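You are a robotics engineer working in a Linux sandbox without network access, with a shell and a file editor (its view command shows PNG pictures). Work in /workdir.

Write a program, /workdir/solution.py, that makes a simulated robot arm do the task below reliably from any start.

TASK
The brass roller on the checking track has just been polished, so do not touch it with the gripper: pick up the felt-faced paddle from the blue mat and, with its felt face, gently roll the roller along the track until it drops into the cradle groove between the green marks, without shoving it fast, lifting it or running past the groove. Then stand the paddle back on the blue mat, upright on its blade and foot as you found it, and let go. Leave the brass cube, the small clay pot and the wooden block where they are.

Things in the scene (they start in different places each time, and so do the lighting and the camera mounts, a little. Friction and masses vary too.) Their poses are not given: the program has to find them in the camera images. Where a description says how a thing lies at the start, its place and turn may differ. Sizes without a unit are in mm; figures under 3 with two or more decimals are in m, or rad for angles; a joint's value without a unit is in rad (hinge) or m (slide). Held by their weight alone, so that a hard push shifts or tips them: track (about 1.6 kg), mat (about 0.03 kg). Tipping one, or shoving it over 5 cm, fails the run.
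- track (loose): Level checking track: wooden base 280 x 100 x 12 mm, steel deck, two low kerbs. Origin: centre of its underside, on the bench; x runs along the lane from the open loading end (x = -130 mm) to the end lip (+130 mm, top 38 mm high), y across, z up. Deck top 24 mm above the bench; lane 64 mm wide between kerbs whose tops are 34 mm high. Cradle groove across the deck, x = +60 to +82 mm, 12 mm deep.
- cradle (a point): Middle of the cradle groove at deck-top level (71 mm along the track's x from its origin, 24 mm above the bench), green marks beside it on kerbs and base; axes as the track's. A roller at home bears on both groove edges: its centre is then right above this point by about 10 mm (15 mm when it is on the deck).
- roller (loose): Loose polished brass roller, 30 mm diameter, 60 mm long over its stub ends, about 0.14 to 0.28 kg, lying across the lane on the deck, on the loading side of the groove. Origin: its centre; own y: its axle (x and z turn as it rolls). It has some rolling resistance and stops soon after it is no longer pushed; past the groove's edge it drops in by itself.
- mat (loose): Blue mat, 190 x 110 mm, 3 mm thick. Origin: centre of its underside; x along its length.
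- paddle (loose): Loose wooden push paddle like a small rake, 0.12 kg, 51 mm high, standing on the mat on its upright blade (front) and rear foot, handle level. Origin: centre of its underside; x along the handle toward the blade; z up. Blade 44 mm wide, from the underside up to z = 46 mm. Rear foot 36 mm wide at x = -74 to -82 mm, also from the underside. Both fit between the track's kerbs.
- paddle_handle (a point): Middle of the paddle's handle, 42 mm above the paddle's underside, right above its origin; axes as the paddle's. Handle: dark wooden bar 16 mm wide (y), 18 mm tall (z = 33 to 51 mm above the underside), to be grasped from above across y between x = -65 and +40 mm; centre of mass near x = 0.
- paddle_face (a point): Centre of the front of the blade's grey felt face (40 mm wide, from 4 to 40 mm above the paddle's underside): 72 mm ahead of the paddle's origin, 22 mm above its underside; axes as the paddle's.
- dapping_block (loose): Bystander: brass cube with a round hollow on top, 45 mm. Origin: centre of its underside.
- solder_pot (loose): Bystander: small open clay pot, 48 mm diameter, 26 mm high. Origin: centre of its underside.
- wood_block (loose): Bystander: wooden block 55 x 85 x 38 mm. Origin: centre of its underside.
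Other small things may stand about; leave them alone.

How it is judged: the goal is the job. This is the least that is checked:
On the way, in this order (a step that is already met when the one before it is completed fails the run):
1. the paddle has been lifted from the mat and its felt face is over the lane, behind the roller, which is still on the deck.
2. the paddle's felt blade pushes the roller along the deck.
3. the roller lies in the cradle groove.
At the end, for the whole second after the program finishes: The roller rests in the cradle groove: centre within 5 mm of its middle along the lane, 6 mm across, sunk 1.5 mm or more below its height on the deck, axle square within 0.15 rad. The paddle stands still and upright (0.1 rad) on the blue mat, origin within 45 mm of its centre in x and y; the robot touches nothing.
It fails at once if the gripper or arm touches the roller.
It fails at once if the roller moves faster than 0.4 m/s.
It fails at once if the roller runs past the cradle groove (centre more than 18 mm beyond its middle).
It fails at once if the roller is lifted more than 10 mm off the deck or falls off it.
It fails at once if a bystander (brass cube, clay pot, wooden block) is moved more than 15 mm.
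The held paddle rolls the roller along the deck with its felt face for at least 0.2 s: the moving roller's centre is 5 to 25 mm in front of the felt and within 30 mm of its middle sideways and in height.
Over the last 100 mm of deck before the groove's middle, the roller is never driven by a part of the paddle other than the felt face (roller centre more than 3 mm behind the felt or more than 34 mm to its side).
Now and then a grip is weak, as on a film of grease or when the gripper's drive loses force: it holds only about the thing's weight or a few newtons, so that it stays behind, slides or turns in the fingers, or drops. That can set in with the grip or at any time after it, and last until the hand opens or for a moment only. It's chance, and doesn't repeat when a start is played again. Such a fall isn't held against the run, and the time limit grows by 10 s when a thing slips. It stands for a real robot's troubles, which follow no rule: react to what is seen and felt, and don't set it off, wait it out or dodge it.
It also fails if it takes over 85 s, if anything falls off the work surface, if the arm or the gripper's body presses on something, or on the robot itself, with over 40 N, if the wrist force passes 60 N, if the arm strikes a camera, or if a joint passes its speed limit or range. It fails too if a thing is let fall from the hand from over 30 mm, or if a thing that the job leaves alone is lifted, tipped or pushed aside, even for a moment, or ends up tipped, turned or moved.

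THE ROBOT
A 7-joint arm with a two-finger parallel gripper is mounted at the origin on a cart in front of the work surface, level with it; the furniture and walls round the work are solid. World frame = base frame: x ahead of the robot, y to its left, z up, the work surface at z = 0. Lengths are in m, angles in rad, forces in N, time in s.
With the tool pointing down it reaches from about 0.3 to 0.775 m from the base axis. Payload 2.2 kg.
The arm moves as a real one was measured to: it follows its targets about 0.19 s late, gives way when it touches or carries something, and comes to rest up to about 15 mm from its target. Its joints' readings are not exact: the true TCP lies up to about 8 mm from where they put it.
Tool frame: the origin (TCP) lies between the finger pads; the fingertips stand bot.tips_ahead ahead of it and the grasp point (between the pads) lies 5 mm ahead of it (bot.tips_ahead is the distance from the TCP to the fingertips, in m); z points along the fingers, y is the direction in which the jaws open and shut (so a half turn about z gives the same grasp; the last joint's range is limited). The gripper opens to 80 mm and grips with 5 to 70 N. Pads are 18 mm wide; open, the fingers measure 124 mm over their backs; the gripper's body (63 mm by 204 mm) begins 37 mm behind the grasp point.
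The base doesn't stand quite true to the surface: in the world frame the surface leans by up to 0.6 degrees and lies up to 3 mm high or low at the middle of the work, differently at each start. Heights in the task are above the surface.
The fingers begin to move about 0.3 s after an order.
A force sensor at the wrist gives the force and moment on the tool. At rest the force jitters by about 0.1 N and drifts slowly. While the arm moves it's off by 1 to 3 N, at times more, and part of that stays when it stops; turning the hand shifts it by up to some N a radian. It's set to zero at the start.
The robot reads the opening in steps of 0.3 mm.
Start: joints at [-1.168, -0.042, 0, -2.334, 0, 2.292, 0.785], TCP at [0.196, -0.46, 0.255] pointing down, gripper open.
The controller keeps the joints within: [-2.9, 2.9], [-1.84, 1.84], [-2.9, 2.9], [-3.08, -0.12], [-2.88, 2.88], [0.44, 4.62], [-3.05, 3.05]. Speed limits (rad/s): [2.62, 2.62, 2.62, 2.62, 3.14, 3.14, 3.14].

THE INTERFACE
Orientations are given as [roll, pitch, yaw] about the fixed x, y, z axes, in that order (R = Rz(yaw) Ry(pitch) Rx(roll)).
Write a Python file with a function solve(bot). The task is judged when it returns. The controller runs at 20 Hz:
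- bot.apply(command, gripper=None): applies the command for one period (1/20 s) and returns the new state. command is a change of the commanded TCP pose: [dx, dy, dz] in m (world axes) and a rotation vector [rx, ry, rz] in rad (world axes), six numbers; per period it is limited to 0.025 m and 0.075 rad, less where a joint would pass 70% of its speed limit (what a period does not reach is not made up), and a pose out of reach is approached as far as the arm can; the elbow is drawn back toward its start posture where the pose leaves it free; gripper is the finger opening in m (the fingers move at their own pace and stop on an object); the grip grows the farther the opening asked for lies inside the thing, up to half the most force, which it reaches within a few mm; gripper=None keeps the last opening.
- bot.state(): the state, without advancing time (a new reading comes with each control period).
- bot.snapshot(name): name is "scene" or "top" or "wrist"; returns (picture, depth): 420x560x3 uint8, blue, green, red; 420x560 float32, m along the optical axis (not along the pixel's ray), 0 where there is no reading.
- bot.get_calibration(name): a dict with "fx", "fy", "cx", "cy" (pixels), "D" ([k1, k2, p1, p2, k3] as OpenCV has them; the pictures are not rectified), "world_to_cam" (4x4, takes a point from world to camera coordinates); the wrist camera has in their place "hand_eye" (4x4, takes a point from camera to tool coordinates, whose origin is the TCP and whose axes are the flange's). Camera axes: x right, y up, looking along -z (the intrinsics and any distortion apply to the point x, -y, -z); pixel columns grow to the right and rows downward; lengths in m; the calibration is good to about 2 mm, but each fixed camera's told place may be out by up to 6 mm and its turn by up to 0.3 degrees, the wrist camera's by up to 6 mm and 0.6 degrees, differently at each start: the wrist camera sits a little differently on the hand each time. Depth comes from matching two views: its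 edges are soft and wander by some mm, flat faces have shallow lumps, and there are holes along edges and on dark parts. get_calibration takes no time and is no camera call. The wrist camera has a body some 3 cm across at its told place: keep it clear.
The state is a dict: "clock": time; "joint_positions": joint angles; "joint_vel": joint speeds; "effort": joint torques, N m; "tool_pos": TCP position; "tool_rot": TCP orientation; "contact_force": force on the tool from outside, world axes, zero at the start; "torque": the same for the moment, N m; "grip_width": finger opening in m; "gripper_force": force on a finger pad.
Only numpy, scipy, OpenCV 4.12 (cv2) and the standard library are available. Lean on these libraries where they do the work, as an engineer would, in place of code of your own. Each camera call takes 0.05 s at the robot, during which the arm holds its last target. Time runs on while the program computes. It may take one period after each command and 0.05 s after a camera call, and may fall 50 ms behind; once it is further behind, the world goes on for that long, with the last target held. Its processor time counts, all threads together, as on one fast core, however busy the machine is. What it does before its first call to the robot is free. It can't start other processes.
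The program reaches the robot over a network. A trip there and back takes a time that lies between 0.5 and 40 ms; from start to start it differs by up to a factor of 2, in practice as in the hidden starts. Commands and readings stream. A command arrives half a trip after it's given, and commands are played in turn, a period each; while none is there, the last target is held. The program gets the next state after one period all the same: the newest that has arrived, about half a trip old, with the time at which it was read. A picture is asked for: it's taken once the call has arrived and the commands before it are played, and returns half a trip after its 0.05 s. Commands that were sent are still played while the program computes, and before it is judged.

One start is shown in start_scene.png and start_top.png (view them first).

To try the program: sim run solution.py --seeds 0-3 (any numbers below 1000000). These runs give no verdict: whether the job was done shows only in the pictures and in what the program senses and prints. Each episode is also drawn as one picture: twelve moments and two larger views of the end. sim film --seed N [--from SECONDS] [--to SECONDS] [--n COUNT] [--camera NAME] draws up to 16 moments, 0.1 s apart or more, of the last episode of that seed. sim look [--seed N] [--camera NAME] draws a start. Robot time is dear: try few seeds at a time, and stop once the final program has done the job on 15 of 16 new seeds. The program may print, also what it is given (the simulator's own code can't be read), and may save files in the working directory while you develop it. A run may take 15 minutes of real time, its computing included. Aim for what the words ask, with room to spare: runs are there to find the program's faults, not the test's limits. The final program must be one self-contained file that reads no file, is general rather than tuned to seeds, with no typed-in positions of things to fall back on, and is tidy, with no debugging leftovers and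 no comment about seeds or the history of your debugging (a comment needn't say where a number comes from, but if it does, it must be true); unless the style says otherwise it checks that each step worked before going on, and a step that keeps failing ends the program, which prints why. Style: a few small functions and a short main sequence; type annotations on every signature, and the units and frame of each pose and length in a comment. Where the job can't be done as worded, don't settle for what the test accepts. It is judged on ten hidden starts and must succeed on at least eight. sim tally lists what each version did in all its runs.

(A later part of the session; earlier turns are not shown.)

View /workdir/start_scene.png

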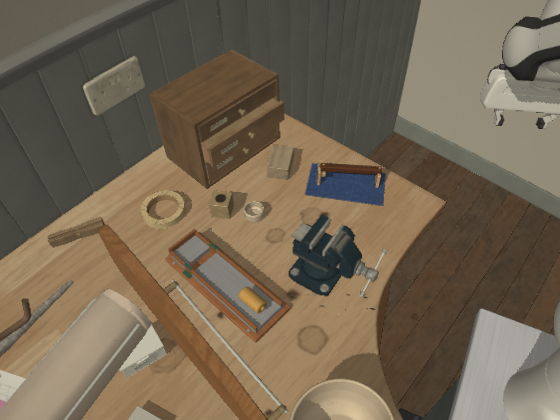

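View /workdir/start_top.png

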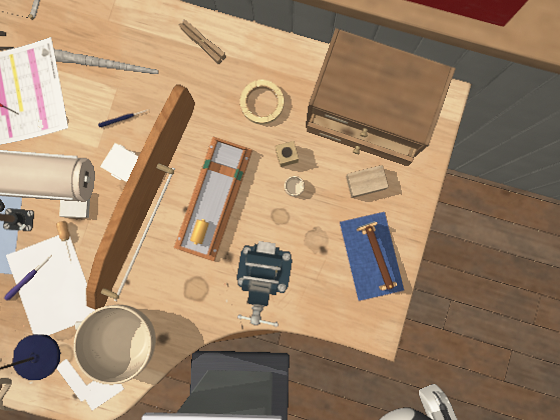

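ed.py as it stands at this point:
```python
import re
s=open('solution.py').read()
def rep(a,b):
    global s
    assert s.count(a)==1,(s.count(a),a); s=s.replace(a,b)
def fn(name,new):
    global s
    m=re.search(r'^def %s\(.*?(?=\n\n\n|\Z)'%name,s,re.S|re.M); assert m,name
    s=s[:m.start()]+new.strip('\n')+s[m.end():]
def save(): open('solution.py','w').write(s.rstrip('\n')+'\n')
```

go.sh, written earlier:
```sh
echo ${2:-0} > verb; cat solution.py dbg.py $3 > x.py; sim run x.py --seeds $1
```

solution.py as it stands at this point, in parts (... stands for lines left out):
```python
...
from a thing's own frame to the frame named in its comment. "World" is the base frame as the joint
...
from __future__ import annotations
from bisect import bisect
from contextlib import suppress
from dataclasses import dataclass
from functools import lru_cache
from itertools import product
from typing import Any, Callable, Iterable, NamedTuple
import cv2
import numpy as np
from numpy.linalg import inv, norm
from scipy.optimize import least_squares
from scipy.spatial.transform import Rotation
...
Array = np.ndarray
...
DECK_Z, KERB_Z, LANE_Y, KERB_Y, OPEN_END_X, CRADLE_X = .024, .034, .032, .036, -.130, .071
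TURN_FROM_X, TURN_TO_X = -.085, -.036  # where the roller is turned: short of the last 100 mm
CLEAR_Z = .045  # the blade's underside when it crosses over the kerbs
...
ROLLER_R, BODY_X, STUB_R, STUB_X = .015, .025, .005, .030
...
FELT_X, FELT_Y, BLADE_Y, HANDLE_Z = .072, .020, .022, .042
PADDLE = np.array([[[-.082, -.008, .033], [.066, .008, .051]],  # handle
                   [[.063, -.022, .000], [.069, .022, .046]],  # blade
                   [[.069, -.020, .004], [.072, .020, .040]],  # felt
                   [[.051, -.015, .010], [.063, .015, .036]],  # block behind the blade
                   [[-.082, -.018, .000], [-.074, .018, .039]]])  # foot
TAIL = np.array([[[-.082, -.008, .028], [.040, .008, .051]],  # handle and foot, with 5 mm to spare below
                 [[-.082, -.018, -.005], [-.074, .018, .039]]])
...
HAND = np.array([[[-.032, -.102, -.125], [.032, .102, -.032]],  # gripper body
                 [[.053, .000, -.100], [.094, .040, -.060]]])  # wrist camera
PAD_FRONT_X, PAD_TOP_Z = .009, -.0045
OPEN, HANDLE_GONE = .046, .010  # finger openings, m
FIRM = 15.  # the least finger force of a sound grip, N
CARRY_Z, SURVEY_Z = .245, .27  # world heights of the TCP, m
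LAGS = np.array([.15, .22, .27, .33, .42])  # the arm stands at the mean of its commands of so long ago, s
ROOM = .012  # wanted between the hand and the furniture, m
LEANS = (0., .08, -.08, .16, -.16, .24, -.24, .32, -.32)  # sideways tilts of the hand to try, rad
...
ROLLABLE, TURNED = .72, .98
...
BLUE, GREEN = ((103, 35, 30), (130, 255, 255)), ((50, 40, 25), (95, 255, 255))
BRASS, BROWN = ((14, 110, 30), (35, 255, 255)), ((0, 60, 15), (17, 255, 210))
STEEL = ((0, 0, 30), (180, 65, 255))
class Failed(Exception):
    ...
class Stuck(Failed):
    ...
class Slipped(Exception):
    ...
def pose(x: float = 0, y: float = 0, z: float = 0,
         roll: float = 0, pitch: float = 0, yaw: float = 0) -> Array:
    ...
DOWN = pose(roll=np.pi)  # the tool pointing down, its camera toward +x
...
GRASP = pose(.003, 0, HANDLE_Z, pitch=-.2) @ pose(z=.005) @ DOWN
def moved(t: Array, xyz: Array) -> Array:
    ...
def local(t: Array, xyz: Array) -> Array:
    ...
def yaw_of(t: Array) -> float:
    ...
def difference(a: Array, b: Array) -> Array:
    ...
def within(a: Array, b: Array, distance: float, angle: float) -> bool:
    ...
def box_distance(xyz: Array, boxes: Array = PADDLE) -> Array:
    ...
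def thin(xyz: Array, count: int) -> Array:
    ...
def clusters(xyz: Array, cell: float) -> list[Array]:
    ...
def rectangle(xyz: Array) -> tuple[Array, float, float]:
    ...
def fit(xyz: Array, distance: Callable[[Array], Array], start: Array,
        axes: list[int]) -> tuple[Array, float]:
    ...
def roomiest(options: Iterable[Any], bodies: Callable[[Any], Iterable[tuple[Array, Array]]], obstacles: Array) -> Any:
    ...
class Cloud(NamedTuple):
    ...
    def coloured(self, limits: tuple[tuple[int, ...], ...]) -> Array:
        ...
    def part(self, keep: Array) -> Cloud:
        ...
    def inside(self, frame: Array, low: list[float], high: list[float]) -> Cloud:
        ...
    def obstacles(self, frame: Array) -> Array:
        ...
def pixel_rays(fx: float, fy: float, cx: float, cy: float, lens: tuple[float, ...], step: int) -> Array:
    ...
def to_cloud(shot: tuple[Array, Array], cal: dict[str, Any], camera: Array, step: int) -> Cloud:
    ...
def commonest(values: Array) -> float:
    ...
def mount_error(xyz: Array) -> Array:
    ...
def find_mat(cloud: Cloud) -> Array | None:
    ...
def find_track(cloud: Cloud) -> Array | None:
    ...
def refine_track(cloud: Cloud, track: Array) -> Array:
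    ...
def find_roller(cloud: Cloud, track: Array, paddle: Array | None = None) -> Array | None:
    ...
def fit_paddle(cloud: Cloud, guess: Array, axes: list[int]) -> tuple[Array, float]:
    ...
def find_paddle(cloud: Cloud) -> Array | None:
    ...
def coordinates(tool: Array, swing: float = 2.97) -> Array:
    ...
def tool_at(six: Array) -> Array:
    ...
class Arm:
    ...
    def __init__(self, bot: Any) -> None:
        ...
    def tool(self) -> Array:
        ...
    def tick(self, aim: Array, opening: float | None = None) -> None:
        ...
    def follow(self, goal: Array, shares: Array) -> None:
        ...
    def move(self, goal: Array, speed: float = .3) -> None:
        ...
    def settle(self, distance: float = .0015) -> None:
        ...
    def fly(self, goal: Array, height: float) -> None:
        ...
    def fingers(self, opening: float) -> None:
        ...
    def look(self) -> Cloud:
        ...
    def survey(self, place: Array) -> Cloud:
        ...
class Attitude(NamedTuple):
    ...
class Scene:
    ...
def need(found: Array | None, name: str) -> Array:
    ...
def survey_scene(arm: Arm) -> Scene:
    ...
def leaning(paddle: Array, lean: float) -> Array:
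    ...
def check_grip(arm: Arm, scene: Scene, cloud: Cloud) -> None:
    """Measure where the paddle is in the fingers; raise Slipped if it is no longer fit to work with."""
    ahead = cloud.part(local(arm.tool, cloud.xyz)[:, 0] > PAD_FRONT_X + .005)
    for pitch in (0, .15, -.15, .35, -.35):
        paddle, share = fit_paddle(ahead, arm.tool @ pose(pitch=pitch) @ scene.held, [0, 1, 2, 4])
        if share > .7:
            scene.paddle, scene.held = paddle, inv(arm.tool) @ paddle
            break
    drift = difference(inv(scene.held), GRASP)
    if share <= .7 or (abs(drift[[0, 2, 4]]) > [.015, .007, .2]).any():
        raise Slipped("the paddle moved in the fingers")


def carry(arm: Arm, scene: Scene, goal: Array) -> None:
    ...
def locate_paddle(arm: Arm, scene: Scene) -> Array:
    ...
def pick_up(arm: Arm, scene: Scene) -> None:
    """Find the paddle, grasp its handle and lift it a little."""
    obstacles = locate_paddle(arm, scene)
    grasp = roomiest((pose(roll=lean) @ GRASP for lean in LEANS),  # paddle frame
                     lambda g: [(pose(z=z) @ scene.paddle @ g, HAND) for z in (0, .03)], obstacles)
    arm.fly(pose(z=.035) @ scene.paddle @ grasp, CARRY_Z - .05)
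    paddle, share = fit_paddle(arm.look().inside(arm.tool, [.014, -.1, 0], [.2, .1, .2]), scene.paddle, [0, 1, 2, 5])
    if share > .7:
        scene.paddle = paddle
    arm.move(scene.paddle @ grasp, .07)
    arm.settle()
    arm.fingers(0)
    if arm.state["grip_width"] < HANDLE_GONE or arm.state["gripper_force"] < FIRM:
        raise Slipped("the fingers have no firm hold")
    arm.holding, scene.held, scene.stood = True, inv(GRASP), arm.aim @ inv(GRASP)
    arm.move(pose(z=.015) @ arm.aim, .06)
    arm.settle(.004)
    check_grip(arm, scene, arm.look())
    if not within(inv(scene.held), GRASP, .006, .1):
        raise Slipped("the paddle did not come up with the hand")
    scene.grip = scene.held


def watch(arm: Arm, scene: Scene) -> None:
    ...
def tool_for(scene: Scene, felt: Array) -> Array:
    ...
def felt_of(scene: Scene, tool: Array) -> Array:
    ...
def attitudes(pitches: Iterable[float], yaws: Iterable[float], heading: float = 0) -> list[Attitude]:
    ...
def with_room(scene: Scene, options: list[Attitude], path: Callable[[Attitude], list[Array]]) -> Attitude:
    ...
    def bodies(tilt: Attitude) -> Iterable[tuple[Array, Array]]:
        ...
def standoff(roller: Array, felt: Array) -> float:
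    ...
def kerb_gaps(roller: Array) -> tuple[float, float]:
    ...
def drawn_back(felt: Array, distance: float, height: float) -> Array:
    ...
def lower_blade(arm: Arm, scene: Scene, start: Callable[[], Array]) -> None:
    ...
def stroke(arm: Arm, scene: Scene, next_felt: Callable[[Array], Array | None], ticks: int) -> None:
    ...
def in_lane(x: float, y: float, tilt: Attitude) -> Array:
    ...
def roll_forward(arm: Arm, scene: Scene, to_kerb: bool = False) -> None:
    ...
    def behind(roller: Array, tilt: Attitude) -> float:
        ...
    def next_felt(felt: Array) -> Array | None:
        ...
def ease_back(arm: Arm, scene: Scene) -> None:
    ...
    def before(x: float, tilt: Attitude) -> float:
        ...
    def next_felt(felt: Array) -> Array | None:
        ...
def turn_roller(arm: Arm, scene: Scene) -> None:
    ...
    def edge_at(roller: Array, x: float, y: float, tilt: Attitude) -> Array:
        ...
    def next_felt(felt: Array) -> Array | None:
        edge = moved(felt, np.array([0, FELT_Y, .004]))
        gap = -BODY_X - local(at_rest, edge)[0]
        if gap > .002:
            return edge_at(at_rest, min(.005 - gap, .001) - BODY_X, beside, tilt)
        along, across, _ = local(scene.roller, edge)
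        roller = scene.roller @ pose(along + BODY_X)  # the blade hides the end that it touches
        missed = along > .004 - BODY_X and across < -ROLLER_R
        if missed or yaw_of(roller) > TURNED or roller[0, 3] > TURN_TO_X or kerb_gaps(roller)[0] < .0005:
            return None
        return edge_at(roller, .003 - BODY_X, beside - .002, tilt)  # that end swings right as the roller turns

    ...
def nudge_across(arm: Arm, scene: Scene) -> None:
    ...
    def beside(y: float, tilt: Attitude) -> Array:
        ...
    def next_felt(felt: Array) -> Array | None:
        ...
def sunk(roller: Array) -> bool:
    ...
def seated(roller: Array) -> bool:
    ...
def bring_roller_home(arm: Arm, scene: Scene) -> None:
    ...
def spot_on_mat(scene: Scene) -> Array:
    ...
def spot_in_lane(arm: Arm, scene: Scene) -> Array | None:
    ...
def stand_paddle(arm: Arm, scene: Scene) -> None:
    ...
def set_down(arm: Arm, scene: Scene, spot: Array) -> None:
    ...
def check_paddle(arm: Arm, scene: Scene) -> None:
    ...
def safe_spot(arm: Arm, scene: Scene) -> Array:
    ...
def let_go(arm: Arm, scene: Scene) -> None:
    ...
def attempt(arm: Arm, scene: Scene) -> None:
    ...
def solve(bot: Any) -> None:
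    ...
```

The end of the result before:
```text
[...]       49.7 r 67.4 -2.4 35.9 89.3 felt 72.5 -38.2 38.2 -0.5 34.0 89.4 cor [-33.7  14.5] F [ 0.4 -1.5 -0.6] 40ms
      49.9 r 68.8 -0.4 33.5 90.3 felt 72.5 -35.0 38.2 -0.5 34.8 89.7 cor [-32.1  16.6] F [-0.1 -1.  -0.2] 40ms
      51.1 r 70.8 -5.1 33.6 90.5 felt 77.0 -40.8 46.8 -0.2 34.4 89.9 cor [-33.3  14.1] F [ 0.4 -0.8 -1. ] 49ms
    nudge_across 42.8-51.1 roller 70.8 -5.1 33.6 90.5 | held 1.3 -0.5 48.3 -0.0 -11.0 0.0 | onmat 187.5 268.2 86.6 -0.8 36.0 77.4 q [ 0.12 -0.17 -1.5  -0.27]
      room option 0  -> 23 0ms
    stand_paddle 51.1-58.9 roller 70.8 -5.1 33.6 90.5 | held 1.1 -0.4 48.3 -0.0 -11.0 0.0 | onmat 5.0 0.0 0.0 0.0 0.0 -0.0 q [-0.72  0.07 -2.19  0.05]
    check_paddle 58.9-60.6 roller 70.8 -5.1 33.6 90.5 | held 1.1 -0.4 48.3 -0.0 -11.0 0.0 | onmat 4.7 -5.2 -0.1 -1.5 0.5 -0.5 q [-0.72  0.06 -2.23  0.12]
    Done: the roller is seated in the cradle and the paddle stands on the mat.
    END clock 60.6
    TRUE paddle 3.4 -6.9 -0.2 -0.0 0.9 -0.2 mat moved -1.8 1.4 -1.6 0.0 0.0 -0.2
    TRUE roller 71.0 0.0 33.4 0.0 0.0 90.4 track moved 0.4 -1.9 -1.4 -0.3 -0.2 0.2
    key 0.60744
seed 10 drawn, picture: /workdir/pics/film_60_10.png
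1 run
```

```bash
cd /workdir; python3 - <<'E'
import ed; from ed import *
rep('''        if missed or yaw_of(roller) > TURNED or roller[0, 3] > TURN_TO_X or kerb_gaps(roller)[0] < .0005:
''','''        enough = TURNED if roller[0, 3] < TURN_TO_X - .008 else ROLLABLE + .08
        if missed or yaw_of(roller) > enough or roller[0, 3] > TURN_TO_X or kerb_gaps(roller)[0] < .0005:
''')
rep('''    if share > .7:
        scene.paddle = paddle
    arm.move(scene.paddle''','''    if share < .7:
        raise Slipped("the paddle is not where it was seen")
    if scene.by_mat is obstacles:  # the mat was in the same high view, which errs by as much for both
        shift = pose(*(paddle - scene.paddle)[:3, 3])
        scene.mat, scene.by_mat = shift @ scene.mat, moved(shift, obstacles)
    scene.paddle = paddle
    arm.move(scene.paddle''')
save()
E
bash go.sh 24-31 0 | grep -v -e drawn -e printed | cut -c1-150
```

```text
seed 24: ran (36.46 s, 0.11 s of it while the program computed)
  peaks (forces smoothed over 0.04 s; joint_speed as a share of its limit): {'wrist_N': 2.98, 'joint_speed': 0.31}
    survey_scene 0.0-3.3 
    pick_up 3.3-10.7 roller -29.4 -0.8 38.4 90.1 | held 1.7 -0.2 47.5 -0.0 -10.9 0.0 | onmat 10.6 -19.0 12.7 -0.2 -1.0 2.1 q [-0.74  0.09 -2.14 -0.08]
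      room option 3 [-0.08  0.07  0.  ] -> 14 87ms
      FORCE 11.2 [-1.9 -0.  -4.4]
      FORCE 12.6 [ 2.7 -1.  -5.3]
    roll_forward 10.7-22.2 roller 72.6 0.0 33.4 90.3 | held 1.8 -0.1 47.5 -0.0 -10.9 0.0 | onmat 56.1 374.8 52.0 -4.2 2.9 -6.9 q [ 0.1  -0.03 -2.29  1
    stand_paddle 22.2-29.4 roller 72.6 0.0 33.4 90.3 | held 1.8 -0.2 47.5 -0.0 -10.9 0.0 | onmat 5.0 0.0 0.0 0.0 0.0 0.0 q [-0.68  0.07 -2.18  0.01]
    check_paddle 29.4-31.2 roller 72.6 0.0 33.4 90.3 | held 1.8 -0.2 47.5 -0.0 -10.9 0.0 | onmat 5.0 -4.8 1.0 -1.1 -0.6 -0.1 q [-0.69  0.06 -2.21  0.0
    Done: the roller is seated in the cradle and the paddle stands on the mat.
    END clock 31.2
    TRUE paddle 4.3 -2.6 -0.5 0.0 -0.0 -0.4 mat moved -3.4 -3.3 -0.1 0.0 0.0 -0.0
    TRUE roller 71.4 0.1 33.3 0.0 0.0 90.3 track moved -0.2 -1.9 -1.7 0.1 -0.1 0.1
    key 0.59042
seed 25: ran (47.85 s, 0.12 s of it while the program computed)
  peaks (forces smoothed over 0.04 s; joint_speed as a share of its limit): {'wrist_N': 4.11, 'joint_speed': 0.47}
    survey_scene 0.0-3.3 
      room option 7  -> 16 3ms
    pick_up 3.3-10.7 roller -74.1 -0.6 38.2 91.1 | held 2.3 0.6 50.9 -0.0 -4.5 0.0 | onmat 4.9 11.1 9.3 18.3 -6.0 -2.2 q [-0.68  0.17 -1.93 -0.35]
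    Taking a new grip: the paddle did not come up with the hand.
    let_go 10.7-14.2 roller -74.1 -0.6 38.2 91.1 | held 2.3 0.6 50.9 -0.0 -4.5 0.0 | onmat -2.8 12.7 -0.5 18.4 0.8 0.1 q [-0.64  0.14 -1.85 -0.22]
      room option 3  -> 12 0ms
    pick_up 14.2-20.7 roller -74.1 -0.6 38.2 91.1 | held 2.6 -0.1 49.2 -0.0 -8.6 -0.0 | onmat 0.6 -2.5 11.3 9.0 -2.7 1.9 q [-0.65  0.16 -2.01 -0.35]
      room option 6 [-0.08  0.15  0.  ] -> 13 127ms
      FORCE 21.4 [ 2.7  1.3 -3.6]
    roll_forward 20.7-33.8 roller 71.0 -0.5 33.2 90.3 | held 3.7 -0.4 48.9 -0.0 -9.0 0.0 | onmat 177.5 210.1 53.5 -5.8 8.4 -33.7 q [ 0.05 -0.03 -1.84 
      room option 4  -> 20 0ms
    stand_paddle 33.8-41.1 roller 71.0 -0.5 33.2 90.3 | held 3.8 -0.3 49.0 -0.0 -8.9 0.0 | onmat 5.0 -24.0 0.0 0.0 0.0 -0.0 q [-0.54  0.07 -2.02 -0.19
    check_paddle 41.1-42.9 roller 71.0 -0.5 33.2 90.3 | held 3.8 -0.3 49.0 -0.0 -8.9 0.0 | onmat 4.6 -29.3 0.9 -1.3 0.7 -0.5 q [-0.55  0.07 -2.05 -0.1
    Done: the roller is seated in the cradle and the paddle stands on the mat.
    END clock 42.9
    TRUE paddle 5.7 -30.5 0.1 0.0 0.9 0.2 mat moved -2.5 3.1 -1.6 0.0 0.0 -0.4
    TRUE roller 70.3 -0.7 33.5 0.0 0.0 91.1 track moved 0.3 -2.6 -1.8 -0.3 -0.0 -0.0
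    key 0.59246
seed 26: ran (35.71 s)
  peaks (forces smoothed over 0.04 s; joint_speed as a share of its limit): {'wrist_N': 3.01, 'joint_speed': 0.32}
    survey_scene 0.0-3.3 
    pick_up 3.3-10.4 roller -10.0 -0.5 38.5 91.2 | held 3.8 -0.4 48.5 -0.0 -10.9 0.0 | onmat 9.4 0.7 12.5 -0.2 -0.5 -3.9 q [-0.66  0.09 -2.41  0.16]
      FORCE 11.0 [ 1.2  1.4 -4.4]
    roll_forward 10.4-21.0 roller 71.4 -0.4 33.2 89.8 | held 3.7 -0.3 48.5 -0.0 -10.8 0.0 | onmat 42.5 351.5 47.2 0.1 3.7 0.9 q [ 0.06  0.04 -2.41  1.
      FORCE 21.5 [-2.4 -0.8 -4.1]
    stand_paddle 21.0-28.3 roller 71.4 -0.4 33.2 89.8 | held 3.8 -0.5 48.4 -0.0 -10.9 0.0 | onmat 5.0 0.0 0.0 0.0 0.0 0.0 q [-0.67  0.1  -2.4   0.07]
    check_paddle 28.3-30.0 roller 71.4 -0.4 33.2 89.8 | held 3.8 -0.5 48.4 -0.0 -10.9 0.0 | onmat 5.0 -5.5 0.4 -2.1 0.2 -0.3 q [-0.67  0.07 -2.44  0.1
    Done: the roller is seated in the cradle and the paddle stands on the mat.
    END clock 30.0
    TRUE paddle 5.7 -1.7 -0.3 0.0 0.3 -0.5 mat moved -2.4 -6.5 1.1 0.0 0.0 0.1
    TRUE roller 70.8 -1.4 33.5 0.0 0.0 90.0 track moved -0.1 -0.6 -0.9 -0.1 -0.1 0.1
    key 0.60945
seed 27: ran (42.38 s, 0.13 s of it while the program computed)
  peaks (forces smoothed over 0.04 s; joint_speed as a share of its limit): {'wrist_N': 2.92, 'joint_speed': 0.52}
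    survey_scene 0.0-3.4 
    pick_up 3.4-13.3 roller -0.1 0.7 38.4 90.9 | held 2.5 -1.3 47.8 -0.0 -11.1 -0.0 | onmat -4.7 6.5 11.7 0.1 0.2 -166.9 q [-0.65  0.04 -1.72 -2.83]
      room option 15 [0.24 0.07 0.  ] -> 19 167ms
    roll_forward 13.3-25.4 roller 71.2 0.6 33.1 90.3 | held 3.1 -0.7 47.8 -0.0 -11.1 0.0 | onmat -19.9 455.1 50.2 13.4 2.5 -0.9 q [-0.1   0.18 -2.12  
    stand_paddle 25.4-33.7 roller 71.2 0.6 33.1 90.3 | held 2.9 -0.8 47.9 -0.0 -11.0 0.0 | onmat -5.0 0.0 0.0 0.0 0.0 180.0 q [-0.62 -0.   -1.69 -2.68
    check_paddle 33.7-34.9 roller 71.2 0.6 33.1 90.3 | held 2.9 -0.8 47.9 -0.0 -11.0 0.0 | onmat -6.9 -4.7 -2.8 1.6 0.2 179.9 q [-0.62 -0.01 -1.68 -2.
    Done: the roller is seated in the cradle and the paddle stands on the mat.
    END clock 34.9
    TRUE paddle -4.0 -1.3 -0.4 -0.0 0.8 -179.6 mat moved -1.1 -3.3 0.9 0.0 0.0 -0.5
    TRUE roller 71.2 1.7 33.4 0.0 0.0 90.1 track moved 0.9 -2.4 -2.1 -0.1 -0.1 0.1
    key 0.59362
seed 28: ran (37.59 s, 0.23 s of it while the program computed)
  peaks (forces smoothed over 0.04 s; joint_speed as a share of its limit): {'wrist_N': 2.99, 'joint_speed': 0.43}
    survey_scene 0.0-3.5 
    pick_up 3.5-10.6 roller -71.5 -0.5 38.6 90.2 | held 1.5 -0.3 47.7 -0.0 -11.1 0.0 | onmat 8.3 -19.0 13.3 -0.7 -0.7 -2.7 q [-0.74  0.1  -2.3  -0.43]
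      room option 46 [0.16 0.47 0.  ] -> 12 183ms
    roll_forward 10.6-23.1 roller 68.6 -0.4 33.4 90.1 | held 1.5 -0.2 47.6 -0.0 -11.2 0.0 | onmat 244.3 330.3 76.3 8.5 25.0 -36.8 q [-0.05  0.1  -1.91
    stand_paddle 23.1-30.5 roller 68.6 -0.4 33.4 90.1 | held 1.3 -0.4 47.7 -0.0 -11.2 0.0 | onmat 5.0 0.0 0.0 0.0 0.0 0.0 q [-0.76  0.14 -2.33 -0.42]
    check_paddle 30.5-32.3 roller 68.6 -0.4 33.4 90.1 | held 1.3 -0.4 47.7 -0.0 -11.2 0.0 | onmat 4.4 -6.2 0.9 -1.7 -0.3 -0.3 q [-0.75  0.11 -2.36 -0.
    Done: the roller is seated in the cradle and the paddle stands on the mat.
    END clock 32.3
    TRUE paddle 5.5 -1.1 -0.2 0.0 0.2 -0.8 mat moved -4.9 -3.9 -1.1 0.0 0.0 0.2
    TRUE roller 71.1 -0.4 33.6 0.0 0.0 90.2 track moved 0.4 -2.5 -2.2 -0.4 -0.2 0.3
    key 0.60798
seed 29: ran (39.21 s, 0.16 s of it while the program computed)
  peaks (forces smoothed over 0.04 s; joint_speed as a share of its limit): {'wrist_N': 2.88, 'joint_speed': 0.33}
    survey_scene 0.0-3.5 
      FORCE 5.3 [-3.6 -0.3 -3.2]
    pick_up 3.5-11.0 roller -64.6 -0.7 38.5 91.6 | held 0.6 -0.3 47.6 -0.0 -11.0 -0.0 | onmat 12.3 -5.2 13.0 -0.3 0.0 4.6 q [-0.75  0.09 -2.07 -0.29]
      room option 7 [0.16 0.07 0.  ] -> 19 151ms
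      FORCE 11.6 [-1.   1.1 -4.6]
      FORCE 12.8 [ 2.9 -0.6 -3.6]
      FORCE 14.6 [-2.4  1.5 -3.9]
    roll_forward 11.0-24.6 roller 71.4 -1.8 33.5 90.6 | held 0.4 -0.5 47.6 -0.0 -11.0 -0.0 | onmat 192.9 398.5 44.3 8.1 2.7 -21.6 q [-0.05  0.12 -2.07
    stand_paddle 24.6-32.0 roller 71.4 -1.8 33.5 90.6 | held 0.4 -0.7 47.5 -0.0 -11.2 -0.0 | onmat 5.0 -0.0 0.0 0.0 0.0 -0.0 q [-0.75  0.1  -2.1  -0.2
    check_paddle 32.0-33.7 roller 71.4 -1.8 33.5 90.6 | held 0.4 -0.7 47.5 -0.0 -11.2 -0.0 | onmat 3.0 -6.1 0.2 -2.4 0.4 -0.4 q [-0.76  0.09 -2.13 -0.
    Done: the roller is seated in the cradle and the paddle stands on the mat.
    END clock 33.7
    TRUE paddle 4.5 -2.1 0.1 -0.0 0.7 -0.1 mat moved -4.8 -2.4 -2.3 0.0 0.0 0.2
    TRUE roller 71.6 -2.4 33.5 0.0 0.0 90.4 track moved -0.4 -2.6 -1.7 -0.3 -0.1 -0.1
    key 0.62114
seed 30: ran (72.88 s, 0.35 s of it while the program computed)
  peaks (forces smoothed over 0.04 s; joint_speed as a share of its limit): {'wrist_N': 3.11, 'joint_speed': 0.64}
    survey_scene 0.0-3.4 
    pick_up 3.4-10.9 roller 23.9 -5.1 38.5 3.1 | held 1.4 -0.8 47.5 -0.0 -10.8 0.0 | onmat 11.1 -3.4 13.0 -0.3 -1.0 4.5 q [-0.73  0.12 -2.18 -0.32]
      room option 21 [-0.32  0.3   3.24] -> 14 78ms
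    ease_back 10.9-24.4 roller -81.7 -9.8 38.6 2.0 | held 1.3 -0.7 47.4 -0.0 -10.8 -0.0 | onmat 215.3 350.8 64.9 -16.9 18.2 170.5 q [-0.24  0.27 -2.04
      room option 15 [-0.16  0.03  0.1 ] -> 14 75ms
      FORCE 28.7 [-0.7 -0.1 -4.5]
    turn_roller 24.4-38.4 roller -64.3 1.5 38.3 49.6 | held 1.3 -0.6 47.4 -0.0 -10.9 0.0 | onmat 8.6 357.4 42.3 -9.5 0.5 -9.7 q [ 0.21 -0.19 -2.65  1.
      room option 7 [0.16 0.63 0.  ] -> 16 143ms
    roll_forward 38.4-49.9 roller 70.7 -4.2 35.9 79.2 | held 1.1 -0.5 47.4 -0.0 -11.0 0.0 | onmat 167.1 359.9 83.9 7.1 34.8 -18.1 q [-0.06  0.07 -1.6 
    nudge_across 49.9-58.3 roller 70.8 -3.9 33.6 90.9 | held 1.1 -0.8 47.6 -0.0 -10.8 -0.0 | onmat 237.4 238.4 86.0 -1.6 35.1 73.6 q [ 0.18 -0.18 -1.6
    stand_paddle 58.3-65.7 roller 70.8 -3.9 33.6 90.9 | held 1.0 -0.6 47.5 -0.0 -10.9 -0.0 | onmat 5.0 -0.0 0.0 0.0 0.0 -0.0 q [-0.7   0.09 -2.19 -0.2
    check_paddle 65.7-67.5 roller 70.8 -3.9 33.6 90.9 | held 1.0 -0.6 47.5 -0.0 -10.9 -0.0 | onmat 5.3 -6.0 0.4 -2.7 -0.5 -0.5 q [-0.71  0.08 -2.23 -0
    Done: the roller is seated in the cradle and the paddle stands on the mat.
    END clock 67.5
    TRUE paddle 4.7 -2.3 -0.2 -0.0 -0.0 -0.8 mat moved -3.0 -1.9 -1.4 0.0 0.0 0.4
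    TRUE roller 71.0 -0.8 33.6 0.0 0.0 89.1 track moved -0.2 -1.5 -1.9 -0.0 -0.0 0.0
    key 0.58642
seed 31: ran (72.01 s, 0.33 s of it while the program computed)
  peaks (forces smoothed over 0.04 s; joint_speed as a share of its limit): {'wrist_N': 2.98, 'joint_speed': 0.61}
    survey_scene 0.0-3.5 
      FORCE 5.3 [-2.9 -3.4 -1.2]
    pick_up 3.5-11.1 roller 4.2 2.3 38.4 4.3 | held 1.2 -0.6 47.0 -0.0 -10.8 -0.0 | onmat 6.3 12.5 12.7 -0.4 -0.8 -9.4 q [-0.74  0.14 -2.3  -0.36]
      room option 21 [-0.32  0.3   3.24] -> 12 71ms
      FORCE 12.9 [-3.1  1.2 -3.8]
    ease_back 11.1-23.5 roller -81.4 -4.7 38.4 8.8 | held 0.7 -0.2 47.0 -0.0 -10.8 -0.0 | onmat 337.9 241.8 70.4 -18.1 19.6 151.9 q [-0.27  0.27 -1.92
      room option 19 [-0.24  0.03  0.2 ] -> 16 83ms
    turn_roller 23.5-36.8 roller -68.3 1.0 38.0 49.1 | held 1.0 -0.4 47.0 -0.0 -10.8 -0.0 | onmat 147.3 301.2 46.5 -14.1 0.5 -22.3 q [ 0.26 -0.23 -2.5
      room option 7 [0.16 0.63 0.  ] -> 15 163ms
    roll_forward 36.8-48.0 roller 67.6 -5.7 36.1 81.3 | held 0.9 -0.3 46.9 -0.0 -11.0 -0.0 | onmat 298.4 264.3 88.1 6.7 35.2 -36.1 q [-0.09  0.08 -1.3
    nudge_across 48.0-57.1 roller 71.3 -1.7 33.6 90.5 | held 0.9 -0.6 47.0 -0.0 -10.9 -0.0 | onmat 324.6 132.5 90.2 -2.9 35.0 54.8 q [ 0.16 -0.19 -1.4
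      FORCE 57.6 [-2.5 -0.2 -3.9]
      FORCE 58.7 [ 1.1 -1.  -4.9]
    stand_paddle 57.1-64.9 roller 71.3 -1.7 33.6 90.5 | held 1.1 -0.6 46.9 -0.0 -10.9 -0.0 | onmat 5.0 -0.0 0.0 0.0 0.0 -0.0 q [-0.74  0.12 -2.22 -0.5
    check_paddle 64.9-66.6 roller 71.3 -1.7 33.6 90.5 | held 1.1 -0.6 46.9 -0.0 -10.9 -0.0 | onmat 2.2 -7.2 -0.1 -2.8 0.2 -0.7 q [-0.75  0.11 -2.26 -0
    Done: the roller is seated in the cradle and the paddle stands on the mat.
    END clock 66.6
    TRUE paddle 5.3 -1.1 -0.3 -0.0 0.6 -1.5 mat moved -7.7 -4.4 -2.1 0.0 0.0 0.2
      FORCE 69.5 [-3.1 -3.7 -0.7]
    TRUE roller 70.7 2.2 33.4 0.0 0.0 89.5 track moved 0.4 -1.7 -1.3 -0.2 -0.1 0.1
    key 0.61026
8 run
```

```bash
cd /workdir; python3 - <<'E'
import ed; from ed import *
rep('''    grasp = roomiest((pose(roll=lean) @ GRASP for lean in LEANS),  # paddle frame
                     lambda g: [(pose(z=z) @ scene.paddle @ g, HAND) for z in (0, .03)], obstacles)
    arm.fly(pose(z=.035) @ scene.paddle @ grasp, CARRY_Z - .05)
''','''
    def grasp(lean: float) -> Array:
        """World tool pose; leaning fingers tip the paddle's nose up as they shut, so they lean back more."""
        return scene.paddle @ pose(roll=lean) @ GRASP @ pose(pitch=.25 * abs(lean))

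    lean = roomiest(LEANS, lambda a: [(pose(z=z) @ grasp(a), HAND) for z in (0, .03)], obstacles)
    arm.fly(pose(z=.035) @ grasp(lean), CARRY_Z - .05)
''')
rep("arm.move(scene.paddle @ grasp, .07)","arm.move(grasp(lean), .07)")
rep("True, inv(GRASP), arm.aim @ inv(GRASP)","True, inv(GRASP), leaning(scene.paddle, lean)")
rep("GRASP, .006, .1)","GRASP, .007, .13)")
save()
E
python3 -c "
from solution import *
print(np.degrees(Rotation.from_matrix((GRASP@pose(pitch=.1)@DOWN)[:3,:3]).as_euler('xyz')))"
cat > inj.py <<'E'
_PLAN={'0.62114':(19.5,.6,.022),'0.60798':(11.1,.6,.022),'0.60945':(12.0,.6,.022),'0.58642':(32,99,.0157),'0.59246':(18.5,99,.01575)}
_s2=solve
class _B:
    def __init__(s,b):
        s.b=b; s.last=None; s.on=False; s.done=False; s.plan=_PLAN.get('%.5f'%abs(b.get_calibration('top')['world_to_cam'][1,3]))
    def __getattr__(s,k): return getattr(s.b,k)
    def apply(s,c,g=None):
        t=s.b.state()['clock']
        if g is not None: s.last=g
        if s.plan and not s.done and t>s.plan[0]:
            if t>s.plan[0]+s.plan[1] or s.last>0: s.done=True; g=s.last
            else: g=s.plan[2]
        return s.b.apply(c,g)
def solve(bot): _s2(_B(bot))
E
cat > f.sh <<'E'
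grep -v -e drawn -e printed -e FORCE | sed 's/ q \[.*//' | cut -c1-150
E
(bash go.sh 25-26 0 inj.py; bash go.sh 28-30 0 inj.py) | bash f.sh
```

```text
[-1.42150550e-14 -1.71887339e+01  7.33251656e-16]
seed 25: ran (36.81 s, 0.09 s of it while the program computed)
  peaks (forces smoothed over 0.04 s; joint_speed as a share of its limit): {'wrist_N': 3.47, 'joint_speed': 0.51}
    survey_scene 0.0-3.3 
      room option 7  -> 17 3ms
    pick_up 3.3-10.7 roller -74.1 -0.6 38.2 91.1 | held 2.4 0.2 50.3 -0.0 -9.8 -0.0 | onmat 4.0 11.4 9.6 18.2 -5.3 -1.8
      room option 6 [-0.08  0.15  0.  ] -> 14 87ms
    roll_forward 10.7-23.1 roller 71.0 -1.0 33.4 90.5 | held 3.4 0.7 50.6 -0.0 -9.0 0.0 | onmat 180.0 209.6 53.4 -5.5 7.8 -34.1
      room option 4  -> 17 3ms
    stand_paddle 23.1-30.1 roller 71.0 -1.0 33.4 90.5 | held 2.9 0.1 50.7 -0.0 -8.9 0.0 | onmat 5.0 -24.0 0.0 0.0 0.0 0.0
    check_paddle 30.1-31.9 roller 71.0 -1.0 33.4 90.5 | held 2.9 0.1 50.7 -0.0 -8.9 0.0 | onmat 3.8 -29.9 1.2 -2.1 0.8 -0.4
    Done: the roller is seated in the cradle and the paddle stands on the mat.
    END clock 31.9
    TRUE paddle 2.3 -29.8 -0.1 -0.1 0.8 -0.5 mat moved -0.2 2.3 -1.3 0.0 0.0 -0.2
    TRUE roller 70.5 -2.0 33.4 0.0 0.0 91.2 track moved 0.4 -2.4 -1.9 -0.3 -0.1 0.0
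    key 0.59246
seed 26: stopped at 18.50 s: the program stopped with an error, or used up its computing time (18.5 s)
  peaks (forces smoothed over 0.04 s; joint_speed as a share of its limit): {'wrist_N': 3.01, 'joint_speed': 0.32}
    Traceback (most recent call last):
      File "/workdir/x.py", line 961, in solve
        def solve(bot): _s2(_B(bot))
                        ~~~^^^^^^^^^
      File "/workdir/x.py", line 941, in solve
        c=arm.survey(sc.mat); print('TRUE paddle',fmt(inv(find_mat(c))@find_paddle(c)),'mat moved',fmt(inv(sc.mat)@find_mat(c)))
                                                      ~~~~~~~~~~~~~~~~^~~~~~~~~~~~~~~
    ValueError: matmul: Input operand 1 does not have enough dimensions (has 0, gufunc core with signature (n?,k),(k,m?)->(n?,m?) requires 1)
    survey_scene 0.0-3.3 
    pick_up 3.3-10.4 roller -10.0 -0.5 38.5 91.2 | held 3.8 -0.4 48.5 -0.0 -10.9 0.0 | onmat 9.4 0.7 12.5 -0.2 -0.5 -3.9
      WEAK 12.4 11.59323826432228 0.015848
    roll_forward 10.4-13.2 roller -10.0 -0.5 38.5 91.2 | held 3.8 -0.4 48.5 -0.0 -10.9 0.0 | onmat 9.4 0.7 12.5 -0.2 -0.5 -3.9
    Taking a new grip: the paddle left the fingers.
    let_go 13.2-14.2 roller -10.0 -0.5 38.5 91.2 | held 3.8 -0.4 48.5 -0.0 -10.9 0.0 | onmat -53.4 343.8 190.2 -0.8 3.2 0.6
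    pick_up 14.2-16.2 roller -10.0 -0.5 38.5 91.2 | held 3.8 -0.4 48.5 -0.0 -10.9 0.0 | onmat -53.4 343.8 190.2 -0.8 3.2 0.6
    Stopped: cannot find the paddle standing upright.
    END clock 16.2
    key 0.60945
2 run
seed 28: ran (47.83 s, 0.53 s of it while the program computed)
  peaks (forces smoothed over 0.04 s; joint_speed as a share of its limit): {'wrist_N': 4.0, 'joint_speed': 0.43}
    survey_scene 0.0-3.4 
      WEAK 9.6 15.604798793792725 0.015848
    pick_up 3.4-10.5 roller -71.4 -0.0 38.7 90.5 | held 1.4 -0.6 47.8 -0.0 -10.8 -0.0 | onmat 9.0 -18.9 13.3 -0.7 -1.0 -2.3
      room option 46 [0.16 0.47 0.  ] -> 12 131ms
    roll_forward 10.5-10.5 roller -71.4 -0.0 38.7 90.5 | held 1.4 -0.6 47.8 -0.0 -10.8 -0.0 | onmat 9.0 -18.9 13.3 -0.7 -1.0 -2.3
    Taking a new grip: the grip is not firm enough to carry the paddle.
      WEAK 11.7 0.0 0.021790999999999998
    let_go 10.5-14.1 roller -71.4 -0.0 38.7 90.5 | held 1.4 -0.6 47.8 -0.0 -10.8 -0.0 | onmat 6.8 -16.8 0.5 0.0 -0.1 -2.2
    pick_up 14.1-20.5 roller -71.4 -0.0 38.7 90.5 | held 3.1 -0.9 48.3 -0.0 -11.1 -0.0 | onmat 5.9 -18.5 13.2 -0.2 -0.5 -3.3
      room option 46 [0.16 0.47 0.  ] -> 12 172ms
    roll_forward 20.5-33.3 roller 68.9 -0.6 33.5 90.3 | held 3.1 -0.7 48.4 0.0 -11.1 -0.0 | onmat 247.5 328.5 76.2 8.1 25.3 -37.4
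    stand_paddle 33.3-40.7 roller 68.9 -0.6 33.5 90.3 | held 3.2 -0.9 48.4 0.0 -11.0 -0.0 | onmat 5.0 0.0 0.0 0.0 0.0 0.0
    check_paddle 40.7-42.4 roller 68.9 -0.6 33.5 90.3 | held 3.2 -0.9 48.4 0.0 -11.0 -0.0 | onmat 3.6 -6.4 0.6 -1.2 -0.4 0.6
    Done: the roller is seated in the cradle and the paddle stands on the mat.
    END clock 42.4
    TRUE paddle 4.8 -2.4 -0.2 0.0 0.2 -0.1 mat moved -4.4 -4.0 -1.4 0.0 0.0 -0.1
    TRUE roller 71.0 -0.2 33.6 0.0 0.0 89.2 track moved 0.3 -2.2 -2.3 -0.2 -0.2 0.2
    key 0.60798
seed 29: ran (50.47 s, 0.36 s of it while the program computed)
  peaks (forces smoothed over 0.04 s; joint_speed as a share of its limit): {'wrist_N': 3.06, 'joint_speed': 0.52}
    survey_scene 0.0-3.5 
    pick_up 3.5-11.0 roller -64.6 -0.7 38.5 91.6 | held 0.6 -0.3 47.6 -0.0 -11.0 -0.0 | onmat 12.3 -5.2 13.0 -0.3 0.0 4.6
      room option 7 [0.16 0.07 0.  ] -> 19 163ms
      WEAK 19.9 0.0 0.018112
    roll_forward 11.0-20.7 roller -18.1 -2.0 38.3 90.0 | held 2.9 -0.7 46.9 -0.0 -5.9 -0.0 | onmat 117.9 425.1 31.2 7.4 2.6 -21.5
    Taking a new grip: the paddle left the fingers.
    let_go 20.7-21.7 roller -18.1 -2.0 38.3 90.0 | held 2.9 -0.7 46.9 -0.0 -5.9 -0.0 | onmat 119.8 422.6 32.3 7.4 4.2 -21.5
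      room option 5  -> 16 7ms
    pick_up 21.7-28.3 roller -19.5 -1.8 38.4 89.3 | held 3.7 0.3 44.7 -0.0 -10.7 0.0 | onmat 119.2 429.6 22.6 13.4 -15.6 -20.7
      room option 7 [0.16 0.07 0.  ] -> 18 139ms
    roll_forward 28.3-35.8 roller 71.1 0.2 33.5 90.1 | held 4.1 -0.2 45.2 -0.0 -10.0 0.0 | onmat 191.3 396.7 44.5 7.8 2.8 -21.7
    stand_paddle 35.8-43.2 roller 71.1 0.2 33.5 90.1 | held 3.9 0.1 45.3 -0.0 -10.0 0.0 | onmat 5.0 -0.0 0.0 0.0 0.0 -0.0
    check_paddle 43.2-45.0 roller 71.1 0.2 33.5 90.1 | held 3.9 0.1 45.3 -0.0 -10.0 0.0 | onmat 1.8 -6.0 0.3 -2.6 0.3 0.1
    Done: the roller is seated in the cradle and the paddle stands on the mat.
    END clock 45.0
    TRUE paddle 1.7 -2.4 0.1 0.0 0.5 -0.7 mat moved -2.4 -0.7 -2.1 0.0 0.0 0.5
    TRUE roller 71.4 -0.0 33.6 0.0 0.0 90.1 track moved -0.4 -2.3 -1.7 -0.1 -0.0 -0.2
    key 0.62114
seed 30: ran (82.09 s, 0.37 s of it while the program computed)
  peaks (forces smoothed over 0.04 s; joint_speed as a share of its limit): {'wrist_N': 3.42, 'joint_speed': 0.64}
    survey_scene 0.0-3.4 
    pick_up 3.4-10.9 roller 23.9 -5.1 38.5 3.1 | held 1.4 -0.8 47.5 -0.0 -10.8 0.0 | onmat 11.1 -3.4 13.0 -0.3 -1.0 4.5
      room option 21 [-0.32  0.3   3.24] -> 14 79ms
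    ease_back 10.9-24.3 roller -78.9 -9.1 38.5 7.1 | held 1.3 -0.8 47.5 -0.0 -10.8 0.0 | onmat 213.3 352.8 65.3 -16.8 17.9 170.7
      room option 15 [-0.16  0.03  0.1 ] -> 13 79ms
      WEAK 32.6 13.777965009212494 0.015848
      WEAK 34.6 12.259355038404465 0.015848
      WEAK 36.8 12.308104187250137 0.015848
    turn_roller 24.3-38.5 roller -64.9 2.7 38.5 43.9 | held 1.2 -0.6 47.3 -0.0 -11.0 0.0 | onmat 9.3 358.7 42.8 -9.3 0.6 -9.7
      room option 7 [0.16 0.63 0.  ] -> 16 179ms
      WEAK 38.8 12.221228778362274 0.015848
      WEAK 40.9 12.32120230793953 0.015848
      WEAK 42.9 12.316916584968567 0.015848
      WEAK 44.9 12.340021580457687 0.015848
      WEAK 47.0 12.319310456514359 0.015848
      WEAK 49.0 12.314858883619308 0.015848
    roll_forward 38.5-49.8 roller 71.2 -4.3 36.0 79.8 | held 0.8 -0.7 47.4 -0.0 -10.9 0.0 | onmat 165.1 360.4 83.7 7.1 34.7 -18.1
    nudge_across 49.8-49.8 roller 71.2 -4.3 36.0 79.8 | held 0.8 -0.7 47.4 -0.0 -10.9 0.0 | onmat 165.1 360.4 83.7 7.1 34.7 -18.1
    Taking a new grip: the grip is not firm enough to carry the paddle.
      WEAK 51.0 12.304075509309769 0.015848
      WEAK 53.1 12.270289063453674 0.015848
    let_go 49.8-55.5 roller 71.2 -4.3 36.0 79.8 | held 0.8 -0.7 47.4 -0.0 -10.9 0.0 | onmat 166.2 363.5 22.0 -0.8 -1.9 -15.5
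      room option 1  -> 18 3ms
    pick_up 55.5-61.8 roller 70.2 -4.7 35.2 82.6 | held 3.7 -0.6 47.3 -0.0 -11.8 -0.0 | onmat 170.1 363.5 34.3 4.7 -2.7 -15.4
    nudge_across 61.8-71.3 roller 70.9 -4.8 33.5 90.1 | held 3.4 -0.3 47.4 -0.0 -11.6 -0.0 | onmat 234.3 239.5 86.4 -1.6 35.1 73.6
    stand_paddle 71.3-79.0 roller 70.9 -4.8 33.5 90.1 | held 3.6 -0.2 47.4 -0.0 -11.7 -0.0 | onmat 5.0 -0.0 0.0 0.0 0.0 -0.0
    check_paddle 79.0-80.7 roller 70.9 -4.8 33.5 90.1 | held 3.6 -0.2 47.4 -0.0 -11.7 -0.0 | onmat 5.0 -5.5 0.4 -2.4 -0.4 -0.3
    Done: the roller is seated in the cradle and the paddle stands on the mat.
    END clock 80.7
    key 0.58642
3 run
```

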